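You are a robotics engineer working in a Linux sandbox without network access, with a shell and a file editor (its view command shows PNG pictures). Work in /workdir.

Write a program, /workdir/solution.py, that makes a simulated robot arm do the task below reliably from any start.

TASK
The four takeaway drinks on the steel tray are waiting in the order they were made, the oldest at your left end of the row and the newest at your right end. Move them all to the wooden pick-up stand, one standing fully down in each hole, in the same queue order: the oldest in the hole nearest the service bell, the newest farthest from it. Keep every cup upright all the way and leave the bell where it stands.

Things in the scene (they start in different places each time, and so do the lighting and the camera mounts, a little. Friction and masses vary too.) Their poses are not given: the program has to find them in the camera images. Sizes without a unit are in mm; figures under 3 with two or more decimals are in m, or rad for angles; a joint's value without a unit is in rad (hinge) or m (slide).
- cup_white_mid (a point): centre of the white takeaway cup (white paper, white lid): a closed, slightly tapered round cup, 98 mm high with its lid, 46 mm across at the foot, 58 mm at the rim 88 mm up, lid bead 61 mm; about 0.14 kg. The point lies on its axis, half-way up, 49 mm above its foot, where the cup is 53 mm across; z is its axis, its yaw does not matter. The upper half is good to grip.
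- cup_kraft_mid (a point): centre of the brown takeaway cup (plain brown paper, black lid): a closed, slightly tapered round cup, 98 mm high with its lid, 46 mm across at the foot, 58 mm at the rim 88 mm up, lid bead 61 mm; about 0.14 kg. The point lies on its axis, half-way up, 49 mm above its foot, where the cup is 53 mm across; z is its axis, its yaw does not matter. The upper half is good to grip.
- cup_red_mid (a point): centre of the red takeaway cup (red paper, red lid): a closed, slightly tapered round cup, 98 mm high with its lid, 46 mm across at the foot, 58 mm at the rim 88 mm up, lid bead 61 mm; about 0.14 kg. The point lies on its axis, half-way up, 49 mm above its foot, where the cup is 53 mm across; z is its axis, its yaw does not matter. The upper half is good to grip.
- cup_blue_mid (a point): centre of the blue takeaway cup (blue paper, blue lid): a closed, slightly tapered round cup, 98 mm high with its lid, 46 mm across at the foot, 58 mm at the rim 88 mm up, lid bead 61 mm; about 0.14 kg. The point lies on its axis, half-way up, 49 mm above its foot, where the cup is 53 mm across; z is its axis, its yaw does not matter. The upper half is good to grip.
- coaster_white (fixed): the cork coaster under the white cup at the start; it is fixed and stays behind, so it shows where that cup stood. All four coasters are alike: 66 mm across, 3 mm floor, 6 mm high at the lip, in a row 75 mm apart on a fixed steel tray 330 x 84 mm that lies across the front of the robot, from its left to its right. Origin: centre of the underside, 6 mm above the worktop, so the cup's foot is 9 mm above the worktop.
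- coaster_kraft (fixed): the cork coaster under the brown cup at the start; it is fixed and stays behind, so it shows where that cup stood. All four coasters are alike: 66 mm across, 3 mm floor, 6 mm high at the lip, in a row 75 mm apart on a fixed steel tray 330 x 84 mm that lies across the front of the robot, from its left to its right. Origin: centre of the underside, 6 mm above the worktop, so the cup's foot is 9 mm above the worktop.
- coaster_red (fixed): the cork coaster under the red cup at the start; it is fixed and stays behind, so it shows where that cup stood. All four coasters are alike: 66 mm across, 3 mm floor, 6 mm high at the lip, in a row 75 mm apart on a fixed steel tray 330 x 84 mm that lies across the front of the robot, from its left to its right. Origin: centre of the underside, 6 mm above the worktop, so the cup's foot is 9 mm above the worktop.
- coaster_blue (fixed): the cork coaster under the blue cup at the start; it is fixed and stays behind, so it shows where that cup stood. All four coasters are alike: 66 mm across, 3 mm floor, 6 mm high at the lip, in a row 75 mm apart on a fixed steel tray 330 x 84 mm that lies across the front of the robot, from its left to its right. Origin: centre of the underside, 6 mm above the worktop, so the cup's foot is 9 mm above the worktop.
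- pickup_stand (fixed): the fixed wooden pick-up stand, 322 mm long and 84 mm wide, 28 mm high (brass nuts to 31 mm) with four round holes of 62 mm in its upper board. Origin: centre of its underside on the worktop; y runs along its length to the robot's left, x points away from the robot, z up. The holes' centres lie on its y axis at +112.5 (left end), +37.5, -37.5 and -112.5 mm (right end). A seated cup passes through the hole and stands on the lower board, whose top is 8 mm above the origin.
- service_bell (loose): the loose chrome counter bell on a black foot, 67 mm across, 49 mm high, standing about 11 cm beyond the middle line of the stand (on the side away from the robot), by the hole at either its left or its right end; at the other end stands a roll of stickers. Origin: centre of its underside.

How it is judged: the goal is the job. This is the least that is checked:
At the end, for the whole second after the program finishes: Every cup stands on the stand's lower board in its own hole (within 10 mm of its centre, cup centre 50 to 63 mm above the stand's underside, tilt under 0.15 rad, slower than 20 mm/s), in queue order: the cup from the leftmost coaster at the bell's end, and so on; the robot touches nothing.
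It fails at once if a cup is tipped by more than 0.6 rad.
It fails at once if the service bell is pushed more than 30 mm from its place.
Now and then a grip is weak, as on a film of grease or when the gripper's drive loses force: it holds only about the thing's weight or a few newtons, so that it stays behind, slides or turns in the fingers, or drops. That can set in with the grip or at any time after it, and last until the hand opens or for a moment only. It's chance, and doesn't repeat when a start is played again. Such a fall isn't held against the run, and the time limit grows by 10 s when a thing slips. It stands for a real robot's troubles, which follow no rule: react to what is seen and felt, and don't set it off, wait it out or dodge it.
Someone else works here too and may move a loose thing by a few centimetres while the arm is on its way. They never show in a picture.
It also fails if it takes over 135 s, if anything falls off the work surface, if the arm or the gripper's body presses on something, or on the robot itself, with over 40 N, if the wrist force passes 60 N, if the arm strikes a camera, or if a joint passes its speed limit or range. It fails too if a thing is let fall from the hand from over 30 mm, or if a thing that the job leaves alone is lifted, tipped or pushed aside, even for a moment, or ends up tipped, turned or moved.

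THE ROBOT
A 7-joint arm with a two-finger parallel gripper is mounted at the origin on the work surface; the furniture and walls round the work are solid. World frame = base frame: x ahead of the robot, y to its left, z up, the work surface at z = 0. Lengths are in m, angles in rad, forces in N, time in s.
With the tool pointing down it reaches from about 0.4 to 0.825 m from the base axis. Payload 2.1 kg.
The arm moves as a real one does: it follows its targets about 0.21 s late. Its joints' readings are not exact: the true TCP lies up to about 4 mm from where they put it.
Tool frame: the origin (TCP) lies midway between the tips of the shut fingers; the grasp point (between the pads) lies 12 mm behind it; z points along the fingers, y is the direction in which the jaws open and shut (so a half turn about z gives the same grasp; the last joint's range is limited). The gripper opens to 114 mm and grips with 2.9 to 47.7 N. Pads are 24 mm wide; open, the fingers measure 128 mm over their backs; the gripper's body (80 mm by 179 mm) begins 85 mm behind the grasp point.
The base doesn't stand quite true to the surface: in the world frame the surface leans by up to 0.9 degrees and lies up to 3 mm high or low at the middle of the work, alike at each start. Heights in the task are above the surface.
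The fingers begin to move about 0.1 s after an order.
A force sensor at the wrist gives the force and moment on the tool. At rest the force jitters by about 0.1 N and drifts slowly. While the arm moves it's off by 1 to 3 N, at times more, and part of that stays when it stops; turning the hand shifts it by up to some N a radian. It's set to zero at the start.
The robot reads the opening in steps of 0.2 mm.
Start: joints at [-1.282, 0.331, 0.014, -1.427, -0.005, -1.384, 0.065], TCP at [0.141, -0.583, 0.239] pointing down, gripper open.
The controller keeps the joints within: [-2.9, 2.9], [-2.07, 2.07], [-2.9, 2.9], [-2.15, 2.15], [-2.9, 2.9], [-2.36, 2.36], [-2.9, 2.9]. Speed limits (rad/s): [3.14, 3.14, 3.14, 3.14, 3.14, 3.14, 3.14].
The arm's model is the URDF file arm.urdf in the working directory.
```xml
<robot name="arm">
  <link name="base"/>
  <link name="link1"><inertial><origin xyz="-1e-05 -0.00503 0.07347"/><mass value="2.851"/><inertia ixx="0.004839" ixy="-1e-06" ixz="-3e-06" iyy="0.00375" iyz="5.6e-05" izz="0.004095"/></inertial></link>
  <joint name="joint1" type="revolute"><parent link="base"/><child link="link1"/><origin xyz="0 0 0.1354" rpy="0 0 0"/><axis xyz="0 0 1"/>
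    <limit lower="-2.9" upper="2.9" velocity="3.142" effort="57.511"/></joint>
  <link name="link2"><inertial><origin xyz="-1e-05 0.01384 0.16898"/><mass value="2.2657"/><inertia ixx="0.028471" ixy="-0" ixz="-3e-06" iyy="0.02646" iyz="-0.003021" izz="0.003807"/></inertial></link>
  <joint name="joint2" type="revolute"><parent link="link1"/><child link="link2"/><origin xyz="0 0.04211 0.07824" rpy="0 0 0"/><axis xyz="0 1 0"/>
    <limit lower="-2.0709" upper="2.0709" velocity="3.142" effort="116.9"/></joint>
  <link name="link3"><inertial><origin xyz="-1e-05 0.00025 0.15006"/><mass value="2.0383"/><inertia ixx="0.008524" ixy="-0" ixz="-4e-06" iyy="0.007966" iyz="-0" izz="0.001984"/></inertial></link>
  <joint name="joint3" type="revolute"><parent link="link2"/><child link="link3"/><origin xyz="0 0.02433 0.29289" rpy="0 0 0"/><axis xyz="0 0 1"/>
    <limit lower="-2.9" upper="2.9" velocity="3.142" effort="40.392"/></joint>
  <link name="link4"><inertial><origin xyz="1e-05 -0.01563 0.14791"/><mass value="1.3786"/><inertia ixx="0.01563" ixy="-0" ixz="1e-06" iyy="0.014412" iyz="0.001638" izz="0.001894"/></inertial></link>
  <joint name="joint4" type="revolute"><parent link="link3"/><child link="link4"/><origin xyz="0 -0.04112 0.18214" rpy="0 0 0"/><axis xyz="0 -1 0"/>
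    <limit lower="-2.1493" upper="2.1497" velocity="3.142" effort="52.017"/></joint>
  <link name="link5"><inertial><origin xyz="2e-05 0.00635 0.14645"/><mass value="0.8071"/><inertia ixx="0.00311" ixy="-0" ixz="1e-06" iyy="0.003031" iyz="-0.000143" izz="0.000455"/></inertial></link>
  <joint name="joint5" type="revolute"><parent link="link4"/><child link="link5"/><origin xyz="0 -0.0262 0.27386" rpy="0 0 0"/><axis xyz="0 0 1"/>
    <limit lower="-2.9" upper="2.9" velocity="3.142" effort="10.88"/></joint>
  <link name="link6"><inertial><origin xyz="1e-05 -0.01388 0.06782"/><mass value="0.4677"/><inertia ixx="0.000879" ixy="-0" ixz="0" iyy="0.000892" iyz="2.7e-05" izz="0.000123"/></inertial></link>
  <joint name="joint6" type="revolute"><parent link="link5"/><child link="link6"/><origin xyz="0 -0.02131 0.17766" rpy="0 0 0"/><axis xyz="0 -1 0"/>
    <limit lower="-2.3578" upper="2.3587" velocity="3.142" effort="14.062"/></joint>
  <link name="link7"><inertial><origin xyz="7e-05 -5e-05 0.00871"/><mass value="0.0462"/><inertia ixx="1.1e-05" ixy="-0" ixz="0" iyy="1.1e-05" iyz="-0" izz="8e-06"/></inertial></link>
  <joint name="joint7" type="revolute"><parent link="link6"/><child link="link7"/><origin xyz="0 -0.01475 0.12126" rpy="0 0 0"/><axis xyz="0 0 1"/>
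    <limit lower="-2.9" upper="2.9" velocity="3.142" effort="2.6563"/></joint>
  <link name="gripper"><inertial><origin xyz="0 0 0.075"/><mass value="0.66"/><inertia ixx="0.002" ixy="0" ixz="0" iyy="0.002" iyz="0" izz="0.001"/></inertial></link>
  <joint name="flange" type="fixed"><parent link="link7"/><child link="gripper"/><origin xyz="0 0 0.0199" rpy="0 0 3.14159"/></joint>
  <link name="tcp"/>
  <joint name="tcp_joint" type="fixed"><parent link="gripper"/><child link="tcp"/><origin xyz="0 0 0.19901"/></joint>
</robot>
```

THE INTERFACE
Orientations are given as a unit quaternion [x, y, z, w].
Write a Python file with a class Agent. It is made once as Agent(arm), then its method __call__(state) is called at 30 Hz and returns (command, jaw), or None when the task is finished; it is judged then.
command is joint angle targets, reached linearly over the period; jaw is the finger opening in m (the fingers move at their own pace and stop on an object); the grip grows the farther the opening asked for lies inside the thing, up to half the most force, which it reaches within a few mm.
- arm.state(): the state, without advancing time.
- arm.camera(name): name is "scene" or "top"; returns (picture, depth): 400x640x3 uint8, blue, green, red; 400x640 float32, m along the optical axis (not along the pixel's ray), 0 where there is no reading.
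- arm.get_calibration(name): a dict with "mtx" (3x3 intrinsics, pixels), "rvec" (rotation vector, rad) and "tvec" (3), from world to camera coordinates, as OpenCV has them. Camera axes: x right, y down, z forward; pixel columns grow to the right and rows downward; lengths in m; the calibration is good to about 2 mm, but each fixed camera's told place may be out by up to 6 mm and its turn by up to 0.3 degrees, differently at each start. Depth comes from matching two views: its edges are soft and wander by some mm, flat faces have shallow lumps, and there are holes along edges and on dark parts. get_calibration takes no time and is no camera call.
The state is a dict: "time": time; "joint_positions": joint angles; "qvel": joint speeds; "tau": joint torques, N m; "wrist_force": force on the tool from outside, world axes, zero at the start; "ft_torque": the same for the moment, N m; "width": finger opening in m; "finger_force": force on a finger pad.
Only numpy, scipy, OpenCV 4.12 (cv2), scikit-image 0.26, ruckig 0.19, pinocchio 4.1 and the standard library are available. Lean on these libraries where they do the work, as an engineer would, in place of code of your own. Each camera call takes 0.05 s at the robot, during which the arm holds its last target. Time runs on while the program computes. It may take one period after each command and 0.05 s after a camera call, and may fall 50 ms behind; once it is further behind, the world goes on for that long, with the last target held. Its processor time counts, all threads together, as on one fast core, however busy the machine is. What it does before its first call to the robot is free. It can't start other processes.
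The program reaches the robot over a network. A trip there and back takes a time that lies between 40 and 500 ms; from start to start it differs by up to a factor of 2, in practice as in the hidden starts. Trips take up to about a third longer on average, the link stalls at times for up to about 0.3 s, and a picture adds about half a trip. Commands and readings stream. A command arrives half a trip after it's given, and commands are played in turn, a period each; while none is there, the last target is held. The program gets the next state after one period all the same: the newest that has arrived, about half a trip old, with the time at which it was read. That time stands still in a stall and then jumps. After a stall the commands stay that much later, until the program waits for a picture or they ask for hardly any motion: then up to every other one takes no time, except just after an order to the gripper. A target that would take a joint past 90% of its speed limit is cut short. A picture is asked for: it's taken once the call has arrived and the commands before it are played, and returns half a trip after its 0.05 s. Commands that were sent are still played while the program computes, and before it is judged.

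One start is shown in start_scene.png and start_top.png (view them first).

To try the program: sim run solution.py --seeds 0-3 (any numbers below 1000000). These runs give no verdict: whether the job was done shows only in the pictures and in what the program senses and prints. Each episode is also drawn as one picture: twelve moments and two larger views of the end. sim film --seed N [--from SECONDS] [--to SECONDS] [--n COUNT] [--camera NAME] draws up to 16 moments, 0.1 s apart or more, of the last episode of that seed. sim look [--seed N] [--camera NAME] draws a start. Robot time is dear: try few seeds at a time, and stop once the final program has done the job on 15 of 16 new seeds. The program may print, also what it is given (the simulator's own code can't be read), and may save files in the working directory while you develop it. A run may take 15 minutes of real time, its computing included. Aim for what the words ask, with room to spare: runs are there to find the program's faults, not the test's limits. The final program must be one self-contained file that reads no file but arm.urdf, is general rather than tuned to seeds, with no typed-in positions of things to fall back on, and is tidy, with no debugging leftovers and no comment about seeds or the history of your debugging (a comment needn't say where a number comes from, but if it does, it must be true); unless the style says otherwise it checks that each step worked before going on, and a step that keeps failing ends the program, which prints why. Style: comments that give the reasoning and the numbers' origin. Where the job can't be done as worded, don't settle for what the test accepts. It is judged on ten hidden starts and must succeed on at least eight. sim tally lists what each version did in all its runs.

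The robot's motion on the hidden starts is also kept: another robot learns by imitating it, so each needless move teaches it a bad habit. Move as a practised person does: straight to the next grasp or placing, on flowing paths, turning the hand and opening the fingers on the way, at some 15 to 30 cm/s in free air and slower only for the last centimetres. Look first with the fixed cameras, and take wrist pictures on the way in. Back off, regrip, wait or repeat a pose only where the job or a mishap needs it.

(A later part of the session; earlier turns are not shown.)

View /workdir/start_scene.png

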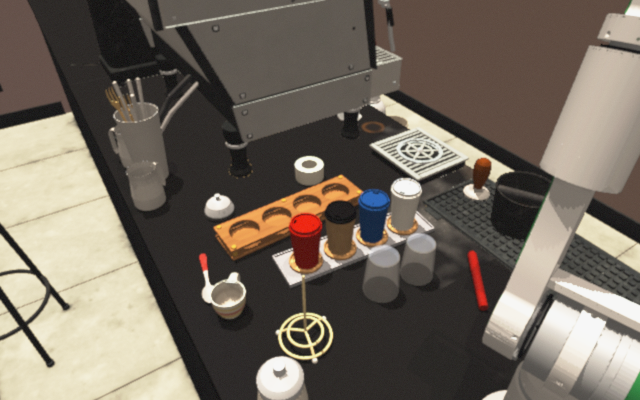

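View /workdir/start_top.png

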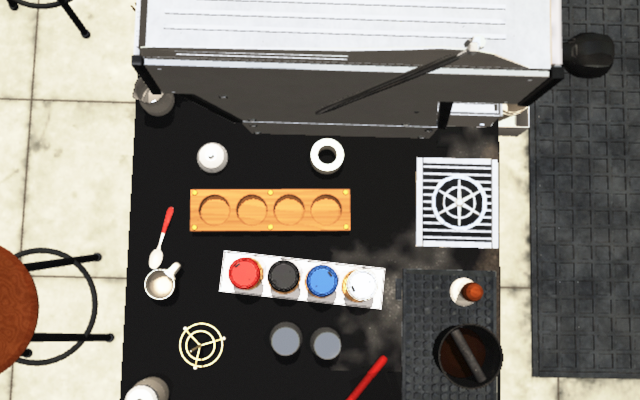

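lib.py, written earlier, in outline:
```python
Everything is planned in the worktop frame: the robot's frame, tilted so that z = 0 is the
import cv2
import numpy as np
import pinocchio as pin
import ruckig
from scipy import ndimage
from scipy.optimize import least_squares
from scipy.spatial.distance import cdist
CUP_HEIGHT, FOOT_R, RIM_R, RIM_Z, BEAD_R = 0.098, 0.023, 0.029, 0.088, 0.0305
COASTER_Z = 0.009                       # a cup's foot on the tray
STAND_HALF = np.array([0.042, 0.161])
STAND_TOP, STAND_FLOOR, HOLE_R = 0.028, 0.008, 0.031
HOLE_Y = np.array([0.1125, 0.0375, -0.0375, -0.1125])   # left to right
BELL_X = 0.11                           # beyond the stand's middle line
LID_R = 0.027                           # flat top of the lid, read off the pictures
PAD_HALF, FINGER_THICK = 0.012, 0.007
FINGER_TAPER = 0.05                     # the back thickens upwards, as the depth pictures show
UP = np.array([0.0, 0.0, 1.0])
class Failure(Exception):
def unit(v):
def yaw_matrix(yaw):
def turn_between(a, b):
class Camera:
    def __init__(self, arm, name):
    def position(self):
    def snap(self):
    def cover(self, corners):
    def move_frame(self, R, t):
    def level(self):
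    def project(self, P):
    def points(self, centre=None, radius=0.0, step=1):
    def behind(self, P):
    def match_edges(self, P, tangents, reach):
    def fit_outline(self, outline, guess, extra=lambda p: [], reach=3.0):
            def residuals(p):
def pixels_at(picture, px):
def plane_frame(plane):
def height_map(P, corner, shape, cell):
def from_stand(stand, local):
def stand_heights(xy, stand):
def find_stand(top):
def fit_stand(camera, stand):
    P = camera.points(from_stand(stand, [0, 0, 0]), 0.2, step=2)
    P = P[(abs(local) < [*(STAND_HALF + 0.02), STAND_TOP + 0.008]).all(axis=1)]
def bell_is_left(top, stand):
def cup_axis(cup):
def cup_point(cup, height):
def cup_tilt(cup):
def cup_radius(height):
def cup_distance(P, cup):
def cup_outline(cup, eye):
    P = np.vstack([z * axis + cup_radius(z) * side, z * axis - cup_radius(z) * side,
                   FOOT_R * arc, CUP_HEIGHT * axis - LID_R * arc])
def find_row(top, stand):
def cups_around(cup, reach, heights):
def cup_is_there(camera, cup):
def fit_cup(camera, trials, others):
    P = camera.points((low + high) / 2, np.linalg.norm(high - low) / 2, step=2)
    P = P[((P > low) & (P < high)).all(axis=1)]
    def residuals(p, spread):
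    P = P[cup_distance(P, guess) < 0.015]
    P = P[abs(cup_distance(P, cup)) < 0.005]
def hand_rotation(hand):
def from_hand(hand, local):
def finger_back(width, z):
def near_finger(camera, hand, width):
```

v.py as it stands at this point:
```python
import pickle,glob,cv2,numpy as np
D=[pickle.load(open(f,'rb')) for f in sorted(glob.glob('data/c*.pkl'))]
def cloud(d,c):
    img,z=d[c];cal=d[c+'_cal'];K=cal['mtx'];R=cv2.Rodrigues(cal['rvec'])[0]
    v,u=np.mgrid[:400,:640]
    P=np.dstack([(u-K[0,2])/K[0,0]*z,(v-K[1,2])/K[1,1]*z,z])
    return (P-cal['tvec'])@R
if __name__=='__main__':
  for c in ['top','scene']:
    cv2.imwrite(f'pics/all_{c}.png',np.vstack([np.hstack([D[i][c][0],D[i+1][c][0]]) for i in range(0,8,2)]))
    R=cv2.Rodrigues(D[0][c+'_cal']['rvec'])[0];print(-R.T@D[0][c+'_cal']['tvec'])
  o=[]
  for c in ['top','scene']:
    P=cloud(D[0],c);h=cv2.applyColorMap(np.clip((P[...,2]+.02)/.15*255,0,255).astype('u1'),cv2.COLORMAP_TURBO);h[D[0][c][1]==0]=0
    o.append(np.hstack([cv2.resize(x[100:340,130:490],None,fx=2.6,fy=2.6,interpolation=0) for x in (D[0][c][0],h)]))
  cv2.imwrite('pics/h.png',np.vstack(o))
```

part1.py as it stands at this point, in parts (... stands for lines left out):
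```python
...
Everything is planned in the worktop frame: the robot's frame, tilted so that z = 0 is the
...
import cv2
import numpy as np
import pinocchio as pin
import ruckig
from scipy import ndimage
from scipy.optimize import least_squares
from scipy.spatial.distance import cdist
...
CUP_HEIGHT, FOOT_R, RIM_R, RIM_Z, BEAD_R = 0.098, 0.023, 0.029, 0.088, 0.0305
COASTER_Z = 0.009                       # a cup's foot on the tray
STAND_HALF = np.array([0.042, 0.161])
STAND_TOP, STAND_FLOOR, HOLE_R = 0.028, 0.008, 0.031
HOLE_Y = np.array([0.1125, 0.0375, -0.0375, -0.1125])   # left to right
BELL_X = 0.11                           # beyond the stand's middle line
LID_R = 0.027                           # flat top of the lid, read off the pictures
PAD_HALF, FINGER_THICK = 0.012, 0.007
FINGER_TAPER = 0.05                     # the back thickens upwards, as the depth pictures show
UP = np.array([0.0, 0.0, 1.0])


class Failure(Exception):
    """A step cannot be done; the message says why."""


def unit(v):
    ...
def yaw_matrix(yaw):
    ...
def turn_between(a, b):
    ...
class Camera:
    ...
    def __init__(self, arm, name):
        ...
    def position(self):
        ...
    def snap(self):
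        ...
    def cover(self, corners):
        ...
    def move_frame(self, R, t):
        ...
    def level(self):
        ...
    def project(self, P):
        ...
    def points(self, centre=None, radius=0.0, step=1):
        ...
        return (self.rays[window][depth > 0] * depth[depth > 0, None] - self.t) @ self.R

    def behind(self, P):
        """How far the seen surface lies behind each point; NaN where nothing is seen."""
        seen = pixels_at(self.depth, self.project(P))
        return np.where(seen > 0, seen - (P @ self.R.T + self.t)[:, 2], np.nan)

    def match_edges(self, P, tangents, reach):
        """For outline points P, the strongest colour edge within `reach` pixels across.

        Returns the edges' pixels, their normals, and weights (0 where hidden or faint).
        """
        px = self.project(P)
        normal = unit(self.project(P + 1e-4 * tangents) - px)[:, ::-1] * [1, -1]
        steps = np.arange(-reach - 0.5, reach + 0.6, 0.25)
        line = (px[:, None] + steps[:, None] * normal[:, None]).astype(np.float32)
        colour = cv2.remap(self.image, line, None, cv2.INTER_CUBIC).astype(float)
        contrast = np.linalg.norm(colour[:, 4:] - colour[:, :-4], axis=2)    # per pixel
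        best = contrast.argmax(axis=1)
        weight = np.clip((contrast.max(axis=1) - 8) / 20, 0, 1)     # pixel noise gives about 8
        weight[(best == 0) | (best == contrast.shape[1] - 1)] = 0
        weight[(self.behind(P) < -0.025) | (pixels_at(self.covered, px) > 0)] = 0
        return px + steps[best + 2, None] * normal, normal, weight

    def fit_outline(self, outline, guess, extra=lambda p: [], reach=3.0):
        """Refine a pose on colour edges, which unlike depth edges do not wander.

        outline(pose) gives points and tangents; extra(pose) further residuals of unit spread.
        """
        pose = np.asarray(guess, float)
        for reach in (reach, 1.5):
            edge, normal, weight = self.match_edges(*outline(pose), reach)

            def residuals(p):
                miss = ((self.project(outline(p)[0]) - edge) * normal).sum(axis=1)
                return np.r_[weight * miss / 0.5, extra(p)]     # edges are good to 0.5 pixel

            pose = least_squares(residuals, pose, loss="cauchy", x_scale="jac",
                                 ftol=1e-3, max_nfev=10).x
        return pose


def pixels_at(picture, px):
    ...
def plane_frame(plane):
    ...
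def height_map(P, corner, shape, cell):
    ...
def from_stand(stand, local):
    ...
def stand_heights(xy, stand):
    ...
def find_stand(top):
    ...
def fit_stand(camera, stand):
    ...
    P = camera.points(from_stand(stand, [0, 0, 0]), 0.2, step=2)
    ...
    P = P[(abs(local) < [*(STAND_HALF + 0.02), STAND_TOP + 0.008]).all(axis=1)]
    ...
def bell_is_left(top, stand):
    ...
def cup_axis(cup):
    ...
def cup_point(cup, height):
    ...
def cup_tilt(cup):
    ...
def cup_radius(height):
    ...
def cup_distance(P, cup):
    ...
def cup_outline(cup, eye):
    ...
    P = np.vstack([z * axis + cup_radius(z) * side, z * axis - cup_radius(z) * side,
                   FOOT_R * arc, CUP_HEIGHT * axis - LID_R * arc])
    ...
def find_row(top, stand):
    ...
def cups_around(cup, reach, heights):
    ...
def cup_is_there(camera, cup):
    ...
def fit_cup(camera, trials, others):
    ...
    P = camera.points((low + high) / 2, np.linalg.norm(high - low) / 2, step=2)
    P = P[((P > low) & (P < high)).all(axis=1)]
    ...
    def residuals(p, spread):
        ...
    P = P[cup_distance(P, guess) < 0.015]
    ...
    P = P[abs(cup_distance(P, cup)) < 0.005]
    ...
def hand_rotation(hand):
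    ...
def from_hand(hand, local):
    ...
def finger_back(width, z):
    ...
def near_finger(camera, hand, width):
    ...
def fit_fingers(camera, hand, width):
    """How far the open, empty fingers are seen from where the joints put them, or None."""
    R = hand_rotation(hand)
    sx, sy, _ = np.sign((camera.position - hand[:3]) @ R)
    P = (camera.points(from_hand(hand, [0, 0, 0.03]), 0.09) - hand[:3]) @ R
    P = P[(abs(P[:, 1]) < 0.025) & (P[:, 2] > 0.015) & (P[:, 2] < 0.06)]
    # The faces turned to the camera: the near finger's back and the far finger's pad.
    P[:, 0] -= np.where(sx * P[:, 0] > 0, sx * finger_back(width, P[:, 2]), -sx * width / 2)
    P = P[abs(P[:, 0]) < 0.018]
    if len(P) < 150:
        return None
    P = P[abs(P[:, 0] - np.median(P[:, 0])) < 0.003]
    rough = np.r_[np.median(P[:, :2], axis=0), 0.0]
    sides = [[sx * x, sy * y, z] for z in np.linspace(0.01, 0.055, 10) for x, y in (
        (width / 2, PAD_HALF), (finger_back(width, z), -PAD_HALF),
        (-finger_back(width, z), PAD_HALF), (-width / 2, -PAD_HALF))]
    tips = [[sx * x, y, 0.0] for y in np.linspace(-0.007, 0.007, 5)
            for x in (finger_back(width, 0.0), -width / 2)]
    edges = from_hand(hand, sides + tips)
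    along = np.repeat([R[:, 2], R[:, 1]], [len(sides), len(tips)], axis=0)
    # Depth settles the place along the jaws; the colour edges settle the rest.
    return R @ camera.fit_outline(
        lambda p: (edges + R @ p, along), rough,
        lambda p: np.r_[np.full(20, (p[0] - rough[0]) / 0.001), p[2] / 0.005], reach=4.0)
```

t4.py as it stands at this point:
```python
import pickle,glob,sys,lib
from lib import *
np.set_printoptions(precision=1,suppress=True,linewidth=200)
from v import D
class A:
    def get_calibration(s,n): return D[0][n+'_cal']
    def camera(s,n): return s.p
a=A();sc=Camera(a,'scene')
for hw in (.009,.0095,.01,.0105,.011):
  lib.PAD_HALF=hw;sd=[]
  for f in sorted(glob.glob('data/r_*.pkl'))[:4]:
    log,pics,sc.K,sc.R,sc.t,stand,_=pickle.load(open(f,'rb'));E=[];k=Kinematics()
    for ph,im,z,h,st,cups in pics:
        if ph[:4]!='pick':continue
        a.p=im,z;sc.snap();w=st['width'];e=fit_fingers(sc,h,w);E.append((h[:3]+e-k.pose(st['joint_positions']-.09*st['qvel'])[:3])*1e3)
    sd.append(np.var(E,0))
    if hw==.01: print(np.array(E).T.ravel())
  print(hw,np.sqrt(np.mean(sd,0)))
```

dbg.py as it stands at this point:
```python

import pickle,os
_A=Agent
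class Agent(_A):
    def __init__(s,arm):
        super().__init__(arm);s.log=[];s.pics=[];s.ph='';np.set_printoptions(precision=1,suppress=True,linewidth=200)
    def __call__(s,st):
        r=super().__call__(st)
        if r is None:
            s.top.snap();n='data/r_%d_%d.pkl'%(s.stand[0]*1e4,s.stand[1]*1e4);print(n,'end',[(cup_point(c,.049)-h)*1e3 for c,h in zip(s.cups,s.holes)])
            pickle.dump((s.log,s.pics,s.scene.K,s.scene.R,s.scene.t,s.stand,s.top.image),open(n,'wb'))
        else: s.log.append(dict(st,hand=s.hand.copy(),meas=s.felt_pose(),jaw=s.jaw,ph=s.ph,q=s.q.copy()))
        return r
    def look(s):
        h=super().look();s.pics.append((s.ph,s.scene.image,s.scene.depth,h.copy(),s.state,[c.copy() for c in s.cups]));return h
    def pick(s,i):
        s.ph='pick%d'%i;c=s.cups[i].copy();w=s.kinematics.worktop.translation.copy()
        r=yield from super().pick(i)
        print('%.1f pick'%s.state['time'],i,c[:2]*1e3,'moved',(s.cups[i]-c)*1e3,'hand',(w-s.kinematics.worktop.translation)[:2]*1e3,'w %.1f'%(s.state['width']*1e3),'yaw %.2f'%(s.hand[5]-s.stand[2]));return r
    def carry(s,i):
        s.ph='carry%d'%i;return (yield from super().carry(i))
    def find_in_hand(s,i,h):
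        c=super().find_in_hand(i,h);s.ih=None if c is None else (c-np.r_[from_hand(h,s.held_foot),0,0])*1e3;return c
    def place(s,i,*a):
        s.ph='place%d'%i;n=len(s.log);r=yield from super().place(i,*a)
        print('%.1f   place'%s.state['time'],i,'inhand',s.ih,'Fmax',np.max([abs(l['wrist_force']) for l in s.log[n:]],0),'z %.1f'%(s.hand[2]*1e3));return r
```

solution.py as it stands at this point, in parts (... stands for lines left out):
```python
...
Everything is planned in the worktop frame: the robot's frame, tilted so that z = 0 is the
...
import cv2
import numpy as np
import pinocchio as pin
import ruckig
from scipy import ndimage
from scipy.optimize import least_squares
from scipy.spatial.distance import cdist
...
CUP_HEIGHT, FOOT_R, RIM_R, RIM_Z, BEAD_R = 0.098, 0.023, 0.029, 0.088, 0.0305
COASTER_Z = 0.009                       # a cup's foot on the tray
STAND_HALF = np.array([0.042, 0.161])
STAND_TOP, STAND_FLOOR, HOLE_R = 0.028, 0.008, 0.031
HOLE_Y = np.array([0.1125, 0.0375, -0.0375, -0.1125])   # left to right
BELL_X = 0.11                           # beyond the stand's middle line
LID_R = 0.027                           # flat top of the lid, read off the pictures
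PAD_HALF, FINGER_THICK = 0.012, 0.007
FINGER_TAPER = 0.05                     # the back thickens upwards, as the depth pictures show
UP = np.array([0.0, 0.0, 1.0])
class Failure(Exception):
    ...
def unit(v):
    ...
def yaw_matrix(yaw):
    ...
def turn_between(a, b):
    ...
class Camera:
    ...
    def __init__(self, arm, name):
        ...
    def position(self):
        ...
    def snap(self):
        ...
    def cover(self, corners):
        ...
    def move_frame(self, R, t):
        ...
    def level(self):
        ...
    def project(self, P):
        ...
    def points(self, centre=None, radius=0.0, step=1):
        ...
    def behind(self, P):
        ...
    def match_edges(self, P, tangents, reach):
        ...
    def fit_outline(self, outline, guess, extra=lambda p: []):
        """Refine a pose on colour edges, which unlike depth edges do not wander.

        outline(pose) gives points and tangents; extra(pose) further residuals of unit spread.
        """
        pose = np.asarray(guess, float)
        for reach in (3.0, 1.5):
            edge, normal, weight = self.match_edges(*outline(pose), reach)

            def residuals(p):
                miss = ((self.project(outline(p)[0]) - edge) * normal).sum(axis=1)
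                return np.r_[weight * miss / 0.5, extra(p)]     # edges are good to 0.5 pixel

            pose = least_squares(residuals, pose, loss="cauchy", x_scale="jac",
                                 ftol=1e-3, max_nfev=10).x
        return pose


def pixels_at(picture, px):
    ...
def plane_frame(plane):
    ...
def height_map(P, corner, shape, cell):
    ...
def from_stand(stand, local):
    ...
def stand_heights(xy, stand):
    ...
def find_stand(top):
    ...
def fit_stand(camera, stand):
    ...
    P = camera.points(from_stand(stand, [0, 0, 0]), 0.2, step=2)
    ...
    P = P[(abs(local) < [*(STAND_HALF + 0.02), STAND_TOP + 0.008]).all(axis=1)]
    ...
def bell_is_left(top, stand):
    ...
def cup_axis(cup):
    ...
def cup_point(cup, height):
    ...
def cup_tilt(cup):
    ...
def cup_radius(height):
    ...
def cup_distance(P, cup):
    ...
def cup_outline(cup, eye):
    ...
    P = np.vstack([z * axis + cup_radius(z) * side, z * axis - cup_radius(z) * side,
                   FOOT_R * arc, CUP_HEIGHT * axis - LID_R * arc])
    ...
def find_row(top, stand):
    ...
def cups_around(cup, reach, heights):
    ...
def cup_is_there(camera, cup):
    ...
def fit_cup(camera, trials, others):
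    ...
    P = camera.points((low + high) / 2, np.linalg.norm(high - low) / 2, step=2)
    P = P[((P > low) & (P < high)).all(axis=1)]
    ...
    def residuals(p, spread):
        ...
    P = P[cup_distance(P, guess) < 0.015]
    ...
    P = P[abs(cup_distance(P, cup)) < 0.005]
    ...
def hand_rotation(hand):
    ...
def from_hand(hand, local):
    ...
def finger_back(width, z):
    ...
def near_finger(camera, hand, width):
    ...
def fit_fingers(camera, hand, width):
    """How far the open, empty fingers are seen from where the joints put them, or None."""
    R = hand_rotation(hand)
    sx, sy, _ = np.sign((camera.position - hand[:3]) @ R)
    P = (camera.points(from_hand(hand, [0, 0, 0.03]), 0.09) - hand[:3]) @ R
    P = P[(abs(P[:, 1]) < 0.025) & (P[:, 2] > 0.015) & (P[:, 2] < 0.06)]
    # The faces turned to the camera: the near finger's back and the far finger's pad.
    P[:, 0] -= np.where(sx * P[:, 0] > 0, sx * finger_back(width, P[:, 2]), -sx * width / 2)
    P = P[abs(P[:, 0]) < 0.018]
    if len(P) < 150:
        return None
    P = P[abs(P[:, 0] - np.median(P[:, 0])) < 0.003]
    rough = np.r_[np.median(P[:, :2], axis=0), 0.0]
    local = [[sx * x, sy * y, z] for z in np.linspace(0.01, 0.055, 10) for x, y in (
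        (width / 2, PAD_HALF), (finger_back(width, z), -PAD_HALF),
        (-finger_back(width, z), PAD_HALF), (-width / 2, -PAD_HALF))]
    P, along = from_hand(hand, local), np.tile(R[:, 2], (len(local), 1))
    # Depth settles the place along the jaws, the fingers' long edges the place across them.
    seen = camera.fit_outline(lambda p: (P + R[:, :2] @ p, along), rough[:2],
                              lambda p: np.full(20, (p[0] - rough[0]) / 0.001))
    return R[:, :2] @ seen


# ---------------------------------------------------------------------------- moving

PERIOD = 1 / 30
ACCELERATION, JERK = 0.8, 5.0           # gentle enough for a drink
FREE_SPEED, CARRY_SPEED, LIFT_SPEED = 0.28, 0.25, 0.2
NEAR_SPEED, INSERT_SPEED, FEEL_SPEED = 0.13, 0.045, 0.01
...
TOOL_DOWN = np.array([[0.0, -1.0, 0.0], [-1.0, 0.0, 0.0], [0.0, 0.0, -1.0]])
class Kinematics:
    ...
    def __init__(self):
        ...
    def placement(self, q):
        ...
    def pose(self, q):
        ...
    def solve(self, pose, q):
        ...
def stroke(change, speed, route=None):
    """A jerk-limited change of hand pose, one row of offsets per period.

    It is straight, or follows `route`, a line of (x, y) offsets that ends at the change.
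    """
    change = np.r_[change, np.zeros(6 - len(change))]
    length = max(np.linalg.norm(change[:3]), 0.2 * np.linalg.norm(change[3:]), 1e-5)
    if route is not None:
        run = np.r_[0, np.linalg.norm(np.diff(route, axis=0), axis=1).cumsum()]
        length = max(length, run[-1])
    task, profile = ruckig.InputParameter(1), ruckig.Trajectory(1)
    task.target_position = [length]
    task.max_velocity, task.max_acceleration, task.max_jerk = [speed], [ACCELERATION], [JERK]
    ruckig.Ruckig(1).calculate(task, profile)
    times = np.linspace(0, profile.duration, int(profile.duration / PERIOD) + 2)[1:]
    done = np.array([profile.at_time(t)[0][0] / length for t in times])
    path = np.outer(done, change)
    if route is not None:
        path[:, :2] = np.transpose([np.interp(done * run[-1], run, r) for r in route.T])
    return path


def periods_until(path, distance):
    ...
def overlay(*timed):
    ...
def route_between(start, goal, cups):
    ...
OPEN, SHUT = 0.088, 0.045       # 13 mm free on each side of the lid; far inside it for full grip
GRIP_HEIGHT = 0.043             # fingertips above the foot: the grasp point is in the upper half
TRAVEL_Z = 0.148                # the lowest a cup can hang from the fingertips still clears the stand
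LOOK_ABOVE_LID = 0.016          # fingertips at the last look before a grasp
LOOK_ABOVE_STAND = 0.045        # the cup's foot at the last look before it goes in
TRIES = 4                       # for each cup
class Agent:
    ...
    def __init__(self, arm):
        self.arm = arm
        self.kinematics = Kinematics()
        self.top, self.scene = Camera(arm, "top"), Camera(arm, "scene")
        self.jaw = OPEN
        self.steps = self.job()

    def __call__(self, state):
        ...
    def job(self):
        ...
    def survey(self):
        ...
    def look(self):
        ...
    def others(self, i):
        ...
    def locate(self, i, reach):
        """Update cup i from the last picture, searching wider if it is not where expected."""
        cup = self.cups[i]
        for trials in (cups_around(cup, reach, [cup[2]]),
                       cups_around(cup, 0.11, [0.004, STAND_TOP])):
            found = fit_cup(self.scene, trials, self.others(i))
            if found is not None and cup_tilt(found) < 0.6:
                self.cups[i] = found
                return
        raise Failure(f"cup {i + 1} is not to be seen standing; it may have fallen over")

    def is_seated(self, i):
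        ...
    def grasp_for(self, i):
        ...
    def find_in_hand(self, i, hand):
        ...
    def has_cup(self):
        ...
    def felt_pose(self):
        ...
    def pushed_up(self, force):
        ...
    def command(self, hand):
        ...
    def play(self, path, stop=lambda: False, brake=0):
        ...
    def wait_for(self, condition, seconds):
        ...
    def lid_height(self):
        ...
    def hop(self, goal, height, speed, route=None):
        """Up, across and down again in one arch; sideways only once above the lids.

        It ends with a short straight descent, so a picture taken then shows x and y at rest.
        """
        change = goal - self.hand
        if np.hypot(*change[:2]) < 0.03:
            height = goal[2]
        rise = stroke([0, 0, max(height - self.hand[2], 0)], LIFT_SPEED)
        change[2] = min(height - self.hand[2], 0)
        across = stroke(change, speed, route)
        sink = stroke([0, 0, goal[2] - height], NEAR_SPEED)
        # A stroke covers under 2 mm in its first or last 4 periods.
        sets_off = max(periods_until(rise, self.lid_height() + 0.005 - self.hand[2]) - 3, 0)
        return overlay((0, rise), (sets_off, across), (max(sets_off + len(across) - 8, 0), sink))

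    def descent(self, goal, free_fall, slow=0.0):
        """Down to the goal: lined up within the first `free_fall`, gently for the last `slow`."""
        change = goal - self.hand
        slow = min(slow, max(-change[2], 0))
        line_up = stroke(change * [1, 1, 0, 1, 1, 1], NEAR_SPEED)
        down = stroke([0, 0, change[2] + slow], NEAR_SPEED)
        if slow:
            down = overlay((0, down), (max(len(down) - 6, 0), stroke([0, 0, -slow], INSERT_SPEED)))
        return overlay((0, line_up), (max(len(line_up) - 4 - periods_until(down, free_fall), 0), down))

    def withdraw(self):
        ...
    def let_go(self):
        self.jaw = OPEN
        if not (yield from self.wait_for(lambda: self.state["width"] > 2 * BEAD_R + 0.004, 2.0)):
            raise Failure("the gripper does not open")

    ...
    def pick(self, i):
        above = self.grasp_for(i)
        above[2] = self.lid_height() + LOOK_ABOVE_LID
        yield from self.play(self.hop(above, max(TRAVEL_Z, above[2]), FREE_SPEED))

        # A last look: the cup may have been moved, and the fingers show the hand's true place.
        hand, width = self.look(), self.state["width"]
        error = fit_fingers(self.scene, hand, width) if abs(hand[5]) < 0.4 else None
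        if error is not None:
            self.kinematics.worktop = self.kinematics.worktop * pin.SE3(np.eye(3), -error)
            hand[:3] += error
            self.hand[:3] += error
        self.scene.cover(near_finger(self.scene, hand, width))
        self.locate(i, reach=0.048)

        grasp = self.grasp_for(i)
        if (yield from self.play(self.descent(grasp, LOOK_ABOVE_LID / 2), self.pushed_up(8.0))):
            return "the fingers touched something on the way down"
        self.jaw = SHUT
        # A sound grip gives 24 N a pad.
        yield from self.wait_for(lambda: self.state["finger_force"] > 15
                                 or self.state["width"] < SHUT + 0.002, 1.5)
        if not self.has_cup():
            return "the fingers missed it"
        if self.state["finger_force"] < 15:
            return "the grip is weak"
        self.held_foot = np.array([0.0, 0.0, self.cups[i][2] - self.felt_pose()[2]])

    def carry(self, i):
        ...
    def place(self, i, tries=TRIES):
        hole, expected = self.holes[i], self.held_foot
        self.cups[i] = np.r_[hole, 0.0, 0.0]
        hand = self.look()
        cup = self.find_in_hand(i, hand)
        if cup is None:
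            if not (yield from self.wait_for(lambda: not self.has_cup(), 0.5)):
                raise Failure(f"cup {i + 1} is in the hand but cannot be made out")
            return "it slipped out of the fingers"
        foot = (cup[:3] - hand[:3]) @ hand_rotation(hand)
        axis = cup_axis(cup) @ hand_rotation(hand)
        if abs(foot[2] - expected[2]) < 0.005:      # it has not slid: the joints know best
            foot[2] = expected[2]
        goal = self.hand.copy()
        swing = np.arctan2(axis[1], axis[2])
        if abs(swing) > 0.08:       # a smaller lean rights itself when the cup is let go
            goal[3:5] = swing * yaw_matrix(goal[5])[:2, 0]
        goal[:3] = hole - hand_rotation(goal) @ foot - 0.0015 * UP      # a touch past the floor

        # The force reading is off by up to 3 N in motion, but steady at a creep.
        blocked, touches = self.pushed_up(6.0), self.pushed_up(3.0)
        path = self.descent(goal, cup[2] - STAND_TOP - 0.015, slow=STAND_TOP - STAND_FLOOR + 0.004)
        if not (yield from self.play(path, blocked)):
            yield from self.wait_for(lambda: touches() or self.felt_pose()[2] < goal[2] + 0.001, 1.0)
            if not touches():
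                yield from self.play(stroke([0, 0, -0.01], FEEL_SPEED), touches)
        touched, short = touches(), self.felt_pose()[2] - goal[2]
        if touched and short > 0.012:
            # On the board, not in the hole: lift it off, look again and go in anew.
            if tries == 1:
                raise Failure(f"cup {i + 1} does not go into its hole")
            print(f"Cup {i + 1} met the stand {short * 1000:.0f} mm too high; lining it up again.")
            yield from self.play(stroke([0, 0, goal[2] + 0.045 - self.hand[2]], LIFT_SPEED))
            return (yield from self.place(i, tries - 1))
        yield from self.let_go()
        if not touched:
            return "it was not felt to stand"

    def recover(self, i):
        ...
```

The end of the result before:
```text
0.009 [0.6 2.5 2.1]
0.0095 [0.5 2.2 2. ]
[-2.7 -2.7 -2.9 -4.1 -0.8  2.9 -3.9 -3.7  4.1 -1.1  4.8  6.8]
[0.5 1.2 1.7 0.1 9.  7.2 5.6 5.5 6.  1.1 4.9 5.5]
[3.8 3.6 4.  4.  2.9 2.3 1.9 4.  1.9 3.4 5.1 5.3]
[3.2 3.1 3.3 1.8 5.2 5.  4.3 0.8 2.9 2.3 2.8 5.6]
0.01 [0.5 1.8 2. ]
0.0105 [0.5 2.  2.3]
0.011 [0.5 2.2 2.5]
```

```bash
cd /workdir; python - <<'E'
s=open('part1.py').read()
s=s.replace(", reach=3.0):","):").replace("for reach in (reach, 1.5):","for reach in (3.0, 1.5):")
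s=s.replace('''PAD_HALF, FINGER_THICK = 0.012, 0.007
FINGER_TAPER = 0.05                     # the back thickens upwards, as the depth pictures show
''','''PAD_HALF, FINGER_THICK = 0.012, 0.007
# Read off the pictures: a finger looks 20 mm wide, and its back thickens upwards.
FINGER_HALF, FINGER_TAPER = 0.010, 0.05
''')
s=s.replace('''    def match_edges(self, P, tangents, reach):
        """For outline points P, the strongest colour edge within `reach` pixels across.

        Returns the edges' pixels, their normals, and weights (0 where hidden or faint).
        """
        px = self.project(P)
        normal = unit(self.project(P + 1e-4 * tangents) - px)[:, ::-1] * [1, -1]
        steps = np.arange(-reach - 0.5, reach + 0.6, 0.25)
        line = (px[:, None] + steps[:, None] * normal[:, None]).astype(np.float32)
        colour = cv2.remap(self.image, line, None, cv2.INTER_CUBIC).astype(float)
        contrast = np.linalg.norm(colour[:, 4:] - colour[:, :-4], axis=2)    # per pixel
''','''    def outline_normals(self, P, tangents):
        return unit(self.project(P + 1e-4 * tangents) - self.project(P))[:, ::-1] * [1, -1]

    def contrast(self, px, normals):
        """The change of colour over one pixel along the normals, for a table of places."""
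        a, b = (cv2.remap(self.image, (px + step * normals).astype(np.float32), None,
                          cv2.INTER_CUBIC).astype(np.float32) for step in (-0.5, 0.5))
        return np.linalg.norm(a - b, axis=2)

    def match_edges(self, P, tangents, reach):
        """For outline points P, the strongest colour edge within `reach` pixels across.

        Returns the edges' pixels, their normals, and weights (0 where hidden or faint).
        """
        px, normal = self.project(P), self.outline_normals(P, tangents)
        steps = np.arange(-reach, reach + 0.1, 0.25)
        contrast = self.contrast(px[:, None] + steps[:, None] * normal[:, None], normal[:, None])
''').replace("steps[best + 2, None]","steps[best, None]")
a=s.index("    rough = np.r_[np.median")
s=s[:a]+'''    # Depth settles the place along the jaws; the best match of colour edges settles the rest.
    x, y = np.median(P[:, :2], axis=0)
    shifts = np.mgrid[x:x:1j, y - 0.006:y + 0.006:17j, -0.01:0.01:21j].reshape(3, -1).T @ R.T
    sides = [[sx * x, sy * y, z] for z in np.linspace(0.01, 0.055, 8) for x, y in (
        (width / 2, FINGER_HALF), (finger_back(width, z), -FINGER_HALF),
        (-finger_back(width, z), FINGER_HALF), (-width / 2, -FINGER_HALF))]
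    tips = [[sx * x, y, 0.0] for y in np.linspace(-0.007, 0.007, 6)
            for x in (finger_back(width, 0.0), -width / 2)]
    edges = from_hand(hand, sides + tips)
    along = np.repeat([R[:, 2], R[:, 1]], [len(sides), len(tips)], axis=0)
    contrast = camera.contrast(camera.project(edges + shifts[:, None]),
                               camera.outline_normals(edges, along))
    return shifts[np.sqrt(contrast).sum(axis=1).argmax()]   # the root tames bright backgrounds
'''
open('part1.py','w').write(s)
E
cat part1.py part2.py > lib.py; sed -i 's/lib.PAD_HALF/lib.FINGER_HALF/' t4.py; python t4.py
```

```text
0.009 [0.5 1.8 3.3]
0.0095 [0.5 1.7 4.4]
[-2.9 -2.6 -2.8 -4.1  0.9  0.6 -4.7 -3.6  4.2 -2.1  5.5  7.2]
[ 0.2  1.2  1.6 -0.   5.8  7.5  5.1  3.7  5.7  0.5  5.2  4.9]
[ 3.8  3.6  4.   4.   3.5  2.4  1.9  4.1 -6.5  3.4  5.3  5.1]
[3.2 3.1 3.3 1.8 5.  5.1 4.6 0.7 4.1 2.4 3.5 5.7]
0.01 [0.5 1.8 3.2]
0.0105 [0.5 1.7 2.8]
0.011 [0.5 1.7 2.8]
```

```bash
cd /workdir; python - <<'E'
s=open('part1.py').read()
a=s.index("    # Depth settles the place along the jaws; the best")
s=s[:a]+'''    # Depth settles the place along the jaws, the fingers' long edges the place across them.
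    along, across = np.median(P[:, :2], axis=0)
    shifts = along * R[:, 0] + np.outer(across + np.linspace(-0.006, 0.006, 25), R[:, 1])
    edges = from_hand(hand, [[sx * x, sy * y, z] for z in np.linspace(0.01, 0.055, 10) for x, y in (
        (width / 2, FINGER_HALF), (finger_back(width, z), -FINGER_HALF),
        (-finger_back(width, z), FINGER_HALF), (-width / 2, -FINGER_HALF))])
    contrast = camera.contrast(camera.project(edges + shifts[:, None]),
                               camera.outline_normals(edges, R[:, 2]))
    return shifts[np.sqrt(contrast).sum(axis=1).argmax()]   # the root tames bright backgrounds
'''
open('part1.py','w').write(s)
E
cat part1.py part2.py > lib.py; cat > t4.py <<'E'
import pickle,glob,sys,lib
from lib import *
np.set_printoptions(precision=1,suppress=True,linewidth=200)
from v import D
class A:
    def get_calibration(s,n): return D[0][n+'_cal']
    def camera(s,n): return s.p
a=A();sc=Camera(a,'scene')
for f in sorted(glob.glob('data/r_*.pkl'))[:4]:
    log,pics,sc.K,sc.R,sc.t,stand,_=pickle.load(open(f,'rb'));E=[];k=Kinematics();print()
    for ph,im,z,h,st,cups in pics:
        if ph[:4]!='pick':continue
        a.p=im,z;sc.snap();w=st['width'];e=fit_fingers(sc,h,w);q=st['joint_positions']
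        l=[l for l in log if l['time']<st['time']][-1];P=lambda q:k.pose(q)[:3]*1e3
        print('seen-cmd',(h[:3]+e)*1e3-P(l['q']),'state-cmd',P(q)-P(l['q']),'v.09',P(q-.09*st['qvel'])-P(q),'dt %.2f'%(st['time']-l['time']))
E
python t4.py
```

```text

seen-cmd [-1.7  1.4  5.8] state-cmd [0.7 0.2 4.4] v.09 [ 0.4 -0.1  3.2] dt 0.20
seen-cmd [-1.5 -0.1  7.1] state-cmd [ 0.5 -0.3  4.8] v.09 [ 0.5 -0.3  3.4] dt 0.21
seen-cmd [-0.5 -0.   7.1] state-cmd [1.7 3.3 4.5] v.09 [0.6 1.6 3.1] dt 0.20
seen-cmd [-1.5  2.5  7.4] state-cmd [2.  3.5 4.3] v.09 [0.6 2.3 3. ] dt 0.38

seen-cmd [1.6 6.3 7.7] state-cmd [0.3 0.2 4.1] v.09 [1.  0.  2.9] dt 0.16
seen-cmd [2.  6.9 8.8] state-cmd [ 0.3 -0.5  4.3] v.09 [ 0.4 -0.3  3. ] dt 0.23
seen-cmd [2.2 7.1 9.8] state-cmd [ 0.3 -0.2  4.6] v.09 [ 0.1 -0.1  3. ] dt 0.28
seen-cmd [ 2.6  8.9 10.4] state-cmd [2.2 3.8 4.5] v.09 [0.4 0.6 3.1] dt 0.29

seen-cmd [ 5.4  4.2 12.1] state-cmd [0.6 0.3 5. ] v.09 [ 1.  -0.1  3.6] dt 0.12
seen-cmd [ 4.8  6.2 12.9] state-cmd [0.6 2.4 5. ] v.09 [0.6 1.2 3.4] dt 0.12
seen-cmd [ 5.4  6.  13.6] state-cmd [1.1 3.5 5. ] v.09 [0.2 1.2 3.3] dt 0.16
seen-cmd [ 6.2  7.9 14.1] state-cmd [1.5 2.9 4.7] v.09 [0.8 0.9 3.2] dt 0.12

seen-cmd [4.3 5.3 6.7] state-cmd [0.5 0.3 4.4] v.09 [0.6 0.1 3.2] dt 0.16
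seen-cmd [3.7 4.3 6.6] state-cmd [ 0.3 -0.5  4.3] v.09 [ 0.3 -0.1  2.9] dt 0.20
seen-cmd [4.6 4.5 8.3] state-cmd [ 0.6 -0.2  5.2] v.09 [0.7 0.1 3.6] dt 0.15
seen-cmd [5.1 6.9 7.1] state-cmd [2.2 3.6 4.3] v.09 [1.1 2.3 3.1] dt 0.17
```

```bash
cd /workdir; python - <<'E'
s=open('part2.py').read()
s=s.replace('''    path = np.outer(done, change)
''','''    # The first and last 0.3 mm would only be dwelling; the arm's own lag smooths that much.
    done = np.r_[done[np.minimum(done, 1 - done) * length > 0.0003], 1.0]
    path = np.outer(done, change)
''')
open('part2.py','w').write(s)
s=open('part3.py').read()
s=s.replace('''        # A stroke covers under 2 mm in its first or last 4 periods.
''','''        # A stroke covers only about 2 mm in its first or last two periods.
''').replace("self.hand[2]) - 3, 0)","self.hand[2]) - 1, 0)").replace("len(across) - 8, 0)","len(across) - 4, 0)")
s=s.replace("max(len(down) - 6, 0)","max(len(down) - 3, 0)").replace("len(line_up) - 4 -","len(line_up) - 2 -")
s=s.replace('''        if error is not None:
''','''        if error is not None:
            self.finger_sightings += 1
            error /= self.finger_sightings      # a running mean of the sightings
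''').replace('''        self.jaw = OPEN
        self.steps''','''        self.jaw = OPEN
        self.finger_sightings = 0
        self.steps''')
s=s.replace('''                self.cups[i] = found
''','''                if np.linalg.norm(cup_point(found, RIM_Z) - cup_point(cup, RIM_Z)) < 0.008:
                    found[2] = cup[2]       # on the same floor, whose height is known better
                self.cups[i] = found
''')
s=s.replace("if abs(foot[2] - expected[2]) < 0.005: ","if -0.004 < foot[2] - expected[2] < 0.01:")
open('part3.py','w').write(s)
s=open('dbg.py').read()
s=s.replace("            pickle.dump","""            w=[(round(l['time'],1),l['ph'],round(l['finger_force'],1)) for a,l in zip(s.log,s.log[1:]) if l['jaw']<.05 and l['ph'][:4]!='pick' and (a['finger_force']<20)!=(l['finger_force']<20)]
            print('dips',w)
            pickle.dump""")
open('dbg.py','w').write(s)
E
cat part1.py part2.py part3.py > solution.py; cat solution.py dbg.py > run.py; sim run run.py --seeds 4-11
```

```text
seed 4: ran (31.87 s, 0.05 s of it while the program computed)
  peaks (forces smoothed over 0.04 s; joint_speed as a share of its limit): {'wrist_N': 5.57, 'joint_speed': 0.27}
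  printed:
    5.1 pick 0 [442.2  73.1] moved [ 0.4  3.9  0.  22.  -8.4] hand [-2.1  3.1] w 58.2 yaw 0.00
    8.9   place 0 inhand [ 0.7 -1.1 -1.  -4.5  5.4] Fmax [1.9 1.8 3.7] z 50.2
    11.8 pick 1 [436.2  -1.9] moved [  4.5  -1.    0.  -10.9  10.6] hand [0.3 0. ] w 58.5 yaw 0.00
    15.1   place 1 inhand [-1.8 -0.1 -0.7 -5.6  4.9] Fmax [1.  1.6 4.2] z 50.3
    18.1 pick 2 [430.2 -73.9] moved [  5.   -1.9   0.  -14.4  14.5] hand [0.  0.4] w 58.5 yaw 0.00
    21.8   place 2 inhand [-3.3  1.  -1.8  1.6  1.5] Fmax [2.2 1.2 6.4] z 50.3
    25.2 pick 3 [ 427.2 -145.9] moved [  2.4  -3.9   0.  -22.2  13.4] hand [ 0.2 -0. ] w 58.2 yaw 0.00
    29.6   place 3 inhand [-2.3  1.7 -1.8 11.9  2.8] Fmax [1.9 1.3 5.4] z 50.3
    All four cups stand in their holes.
    data/r_5576_466.pkl end [array([-0.7,  1. , 49. ]), array([ 2.9,  0.3, 49. ]), array([ 3.8,  0.2, 49. ]), array([ 1.6,  0.5, 49. ])]
    dips [(5.1, 'carry0', 24.4), (11.8, 'carry1', 23.9), (18.1, 'carry2', 23.9), (25.2, 'carry3', 23.9)]
seed 5: ran (32.91 s, 0.05 s of it while the program computed)
  peaks (forces smoothed over 0.04 s; joint_speed as a share of its limit): {'wrist_N': 12.49, 'joint_speed': 0.29}
  printed:
    5.3 pick 0 [445.7  87.8] moved [  2.9   0.4   0.  -36.7  14.4] hand [1.1 2.2] w 58.5 yaw 0.00
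    9.7   place 0 inhand [  1.7   0.7   0.7 -13.3   5.6] Fmax [1.4 1.  6.6] z 50.3
    13.1 pick 1 [442.7  18.8] moved [  1.4  -2.2   0.  -40.3  18.4] hand [ 0.9 -0.1] w 58.2 yaw 0.00
    16.6   place 1 inhand [-6.6  0.9 -5.  60.7  6.1] Fmax [ 3.4  0.9 12.6] z 55.1
    19.7 pick 2 [439.7 -59.2] moved [  2.6  -2.3   0.  -55.5  32.1] hand [ 0.6 -0.1] w 58.5 yaw 0.00
    23.1   place 2 inhand [-3.  -0.4 -0.6  2.9 -2.7] Fmax [2.4 1.1 3.9] z 50.3
    26.3 pick 3 [ 436.7 -137.2] moved [ -0.2   5.6   0.   25.3 -56.6] hand [ 0.4 -0.3] w 58.2 yaw 0.00
    30.4   place 3 inhand [-2.7  1.9  1.9  0.9  3.3] Fmax [1.8 0.8 5.5] z 50.2
    All four cups stand in their holes.
    data/r_5732_-557.pkl end [array([ 2.9, -1.4, 49. ]), array([ 2. , -0.5, 49. ]), array([ 4.7,  1. , 49. ]), array([ 3.4,  0.8, 49. ])]
    dips [(5.3, 'carry0', 23.9), (5.5, 'carry0', 19.2), (5.7, 'carry0', 23.9), (13.1, 'carry1', 23.9), (14.2, 'carry1', 17.7), (14.3, 'carry1', 23.9), (19.7, 'carry2', 23.9), (26.3, 'carry3', 23.9)]
seed 6: ran (30.65 s, 0.05 s of it while the program computed)
  peaks (forces smoothed over 0.04 s; joint_speed as a share of its limit): {'wrist_N': 27.72, 'joint_speed': 0.27}
  printed:
    5.1 pick 0 [438.5  64.5] moved [  2.7  -1.    0.  -30.9  14.4] hand [1.6 1.8] w 58.2 yaw 0.00
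    8.6   place 0 inhand [-0.3 -0.3 -0.3 18.2  6. ] Fmax [1.2 1.1 4.3] z 50.2
    11.7 pick 1 [435.5 -10.5] moved [ 0.3 -0.8  0.   1.2  1. ] hand [1.3 0.3] w 58.5 yaw 0.00
    15.2   place 1 inhand [-1.   1.3  1.7  3.1  1.4] Fmax [1.1 0.8 3.7] z 50.2
    18.3 pick 2 [435.5 -85.5] moved [  1.8  -2.4   0.  -12.7  15.8] hand [ 0.8 -1. ] w 59.2 yaw 0.00
    21.7   place 2 inhand [ -0.6   1.   10.3  15.6 -12.5] Fmax [ 8.8  2.6 29.4] z 39.9
    24.8 pick 3 [ 432.5 -160.5] moved [ 0.2  1.1  0.   0.7 -5. ] hand [-0.2 -0.5] w 58.2 yaw 0.00
    28.3   place 3 inhand [-1.4  0.6  0.7  1.1 18.8] Fmax [1.4 1.3 4.2] z 50.2
    All four cups stand in their holes.
    data/r_5630_-549.pkl end [array([ 1.9,  0.4, 49. ]), array([ 3.2, -0.8, 49. ]), array([ 6.4, -1.3, 49. ]), array([ 2.2, -0.2, 49. ])]
    dips [(5.1, 'carry0', 23.9), (11.7, 'carry1', 24.1), (18.3, 'carry2', 23.9), (24.8, 'carry3', 24.2)]
seed 7: ran (31.1 s, 0.05 s of it while the program computed)
  peaks (forces smoothed over 0.04 s; joint_speed as a share of its limit): {'wrist_N': 6.31, 'joint_speed': 0.26}
  printed:
    5.2 pick 0 [435.1  97.1] moved [  1.1  -2.3   0.  -17.1   6. ] hand [-1.5  2.1] w 58.5 yaw 0.00
    8.6   place 0 inhand [-1.5 -0.6  3.1 10.   7. ] Fmax [1.3 0.9 3.2] z 50.2
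    11.6 pick 1 [432.1  22.1] moved [  1.8  -2.1   0.  -34.6  11.4] hand [0.5 1.1] w 58.5 yaw 0.00
    15.2   place 1 inhand [-2.4  0.1 -0.8  6.   3.8] Fmax [1.2 0.9 2.3] z 50.3
    18.3 pick 2 [426.1 -49.9] moved [  1.3  -0.9   0.  -11.4   0.6] hand [ 0.2 -0.4] w 58.2 yaw 0.00
    21.9   place 2 inhand [ -2.3   0.2   1.7 -11.2   6.1] Fmax [1.8 1.3 4.3] z 50.2
    25.0 pick 3 [ 423.1 -127.9] moved [  1.5  -2.3   0.  -18.7  11.8] hand [ 0.6 -0.6] w 58.5 yaw 0.00
    28.6   place 3 inhand [-3.2  0.9  1.8 -7.8  4.1] Fmax [1.3 0.9 3.5] z 50.3
    All four cups stand in their holes.
    data/r_5536_-134.pkl end [array([ 2.6,  0.5, 49. ]), array([ 4.5, -0.8, 49. ]), array([ 2.9, -0.1, 49. ]), array([ 3.4,  0.8, 49. ])]
    dips [(5.2, 'carry0', 23.9), (11.6, 'carry1', 23.9), (18.3, 'carry2', 23.9), (25.0, 'carry3', 23.9)]
seed 8: ran (33.44 s)
  peaks (forces smoothed over 0.04 s; joint_speed as a share of its limit): {'wrist_N': 8.42, 'joint_speed': 0.28}
  printed:
    5.1 pick 0 [423.7  99.8] moved [ 0.9  1.   0.  -3.8  1.2] hand [1.3 0.7] w 58.2 yaw 0.00
    9.6   place 0 inhand [ 0.  -1.2  1.5 -8.2 12.2] Fmax [3.4 1.6 8.6] z 47.0
    13.1 pick 1 [426.7  24.8] moved [  3.9  -1.    0.  -25.9  16.1] hand [0.6 0.1] w 58.5 yaw 0.00
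    17.0   place 1 inhand [ 0.5 -0.8  0.2 -4.9 15.6] Fmax [2.4 1.7 7.1] z 48.0
    20.1 pick 2 [432.7 -50.2] moved [ 0.7 -0.2  0.  -2.9  5.1] hand [ 0.5 -0.2] w 58.5 yaw 0.00
    23.8   place 2 inhand [-1.1  0.4  1.3 -1.6 13. ] Fmax [1.5 1.6 2.8] z 50.2
    27.1 pick 3 [ 438.7 -125.2] moved [  0.7  -1.4   0.  -23.6  18.8] hand [0.2 0.2] w 58.2 yaw 0.00
    31.1   place 3 inhand [-0.3  1.3 -0.4  1.5  1.5] Fmax [1.6 2.  3.1] z 50.2
    All four cups stand in their holes.
    data/r_5782_-466.pkl end [array([ 1.3, -0.3, 49. ]), array([ 2.9, -0.1, 49. ]), array([ 3. , -0.5, 49. ]), array([ 1. ,  0.3, 49. ])]
    dips [(5.1, 'carry0', 24.4), (13.1, 'carry1', 23.9), (20.1, 'carry2', 24.1), (27.1, 'carry3', 23.9)]
seed 9: ran (30.69 s, 0.05 s of it while the program computed)
  peaks (forces smoothed over 0.04 s; joint_speed as a share of its limit): {'wrist_N': 4.46, 'joint_speed': 0.27}
  printed:
    4.9 pick 0 [427.3  61.5] moved [  4.2  -3.2   0.  -55.   26.9] hand [1.6 3.8] w 58.2 yaw 0.00
    8.4   place 0 inhand [  2.2  -1.5   0.2 -23.2   0.6] Fmax [1.6 1.4 2.6] z 50.3
    11.3 pick 1 [433.3 -13.5] moved [  1.6  -0.2   0.  -11.7   6.7] hand [0.5 0.6] w 58.2 yaw 0.00
    15.0   place 1 inhand [-0.8  0.2  0.7  4.4 -0.4] Fmax [2.2 1.6 3.8] z 50.2
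    18.0 pick 2 [436.3 -88.5] moved [  2.4  -1.4   0.  -38.6  34.7] hand [-0. -1.] w 58.5 yaw 0.00
    21.7   place 2 inhand [  0.1   0.4  -0.5   1.2 -17.6] Fmax [1.7 1.3 3.5] z 50.2
    24.6 pick 3 [ 439.3 -160.5] moved [  4.4  -1.8   0.  -14.9   6.9] hand [-0.  -0.4] w 58.2 yaw 0.00
    28.3   place 3 inhand [-0.2  1.5 -0.2 16.6  6.1] Fmax [1.9 1.5 3.9] z 50.2
    All four cups stand in their holes.
    data/r_5608_-609.pkl end [array([ 1.1,  0.3, 49. ]), array([ 0. ,  0.3, 49. ]), array([ 1.6, -0.8, 49. ]), array([ 1.3,  0.3, 49. ])]
    dips [(4.9, 'carry0', 23.9), (11.3, 'carry1', 24.4), (18.0, 'carry2', 23.9), (24.6, 'carry3', 23.9)]
seed 10: ran (8.97 s, 0.07 s of it while the program computed)
  peaks (forces smoothed over 0.04 s; joint_speed as a share of its limit): {'wrist_N': 5.25, 'joint_speed': 0.27}
  printed:
    5.1 pick 0 [442.9  59.3] moved [  5.6  -2.6   0.  -23.7  -3.8] hand [0.5 3.8] w 57.6 yaw 0.00
    Stopped: cup 1 is in the hand but cannot be made out.
    data/r_5703_-362.pkl end [array([ 0.,  0., 49.]), array([-133.2,  -19.9,   50. ]), array([-133.8,  -17.1,   50. ]), array([-131.3,  -20.3,   50. ])]
    dips [(5.1, 'carry0', 23.9)]
seed 11: ran (32.22 s)
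  peaks (forces smoothed over 0.04 s; joint_speed as a share of its limit): {'wrist_N': 12.46, 'joint_speed': 0.26}
  printed:
    5.1 pick 0 [430.3  72.2] moved [  2.3  -3.7   0.  -29.8   7.8] hand [-4.2 -0.7] w 58.5 yaw 0.00
    9.2   place 0 inhand [ 2.6 -1.7 -1.8 -2.7  9.7] Fmax [ 2.7  1.5 13.4] z 50.3
    12.6 pick 1 [424.3  -2.8] moved [-0.4 -0.6  0.   1.  -8.3] hand [0.6 0.6] w 58.2 yaw 0.00
    16.4   place 1 inhand [-1.7 -0.1 -1.5  7.7 12.1] Fmax [1.1 1.2 5. ] z 50.2
    19.5 pick 2 [418.3 -80.8] moved [0.7 0.2 0.  0.5 3.5] hand [0.2 0.1] w 58.9 yaw 0.00
    23.0   place 2 inhand [-2.1  1.8  0.3 11.7 10.9] Fmax [1.2 1.2 6.7] z 50.2
    26.1 pick 3 [ 412.3 -155.8] moved [  1.2  -2.5   0.  -12.   14.5] hand [0.3 0.2] w 58.5 yaw 0.00
    29.9   place 3 inhand [ 0.4  3.3 -0.6 -6.   2.7] Fmax [2.5 0.9 7.3] z 50.3
    All four cups stand in their holes.
    data/r_5638_-893.pkl end [array([ 1.8, -1.5, 49. ]), array([ 2.3, -0.5, 49. ]), array([ 2.2, -0.1, 49. ]), array([ 0.7, -0.3, 49. ])]
    dips [(5.1, 'carry0', 23.9), (7.3, 'carry0', 10.8), (7.3, 'carry0', 23.9), (12.6, 'carry1', 24.3), (19.6, 'carry2', 23.9), (26.1, 'carry3', 23.9)]
seed 4 drawn, picture: /workdir/pics/film_21_4.png
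seed 5 drawn, picture: /workdir/pics/film_21_5.png
seed 6 drawn, picture: /workdir/pics/film_21_6.png
seed 7 drawn, picture: /workdir/pics/film_21_7.png
seed 8 drawn, picture: /workdir/pics/film_21_8.png
seed 9 drawn, picture: /workdir/pics/film_21_9.png
seed 10 drawn, picture: /workdir/pics/film_21_10.png
seed 11 drawn, picture: /workdir/pics/film_21_11.png
8 run
```

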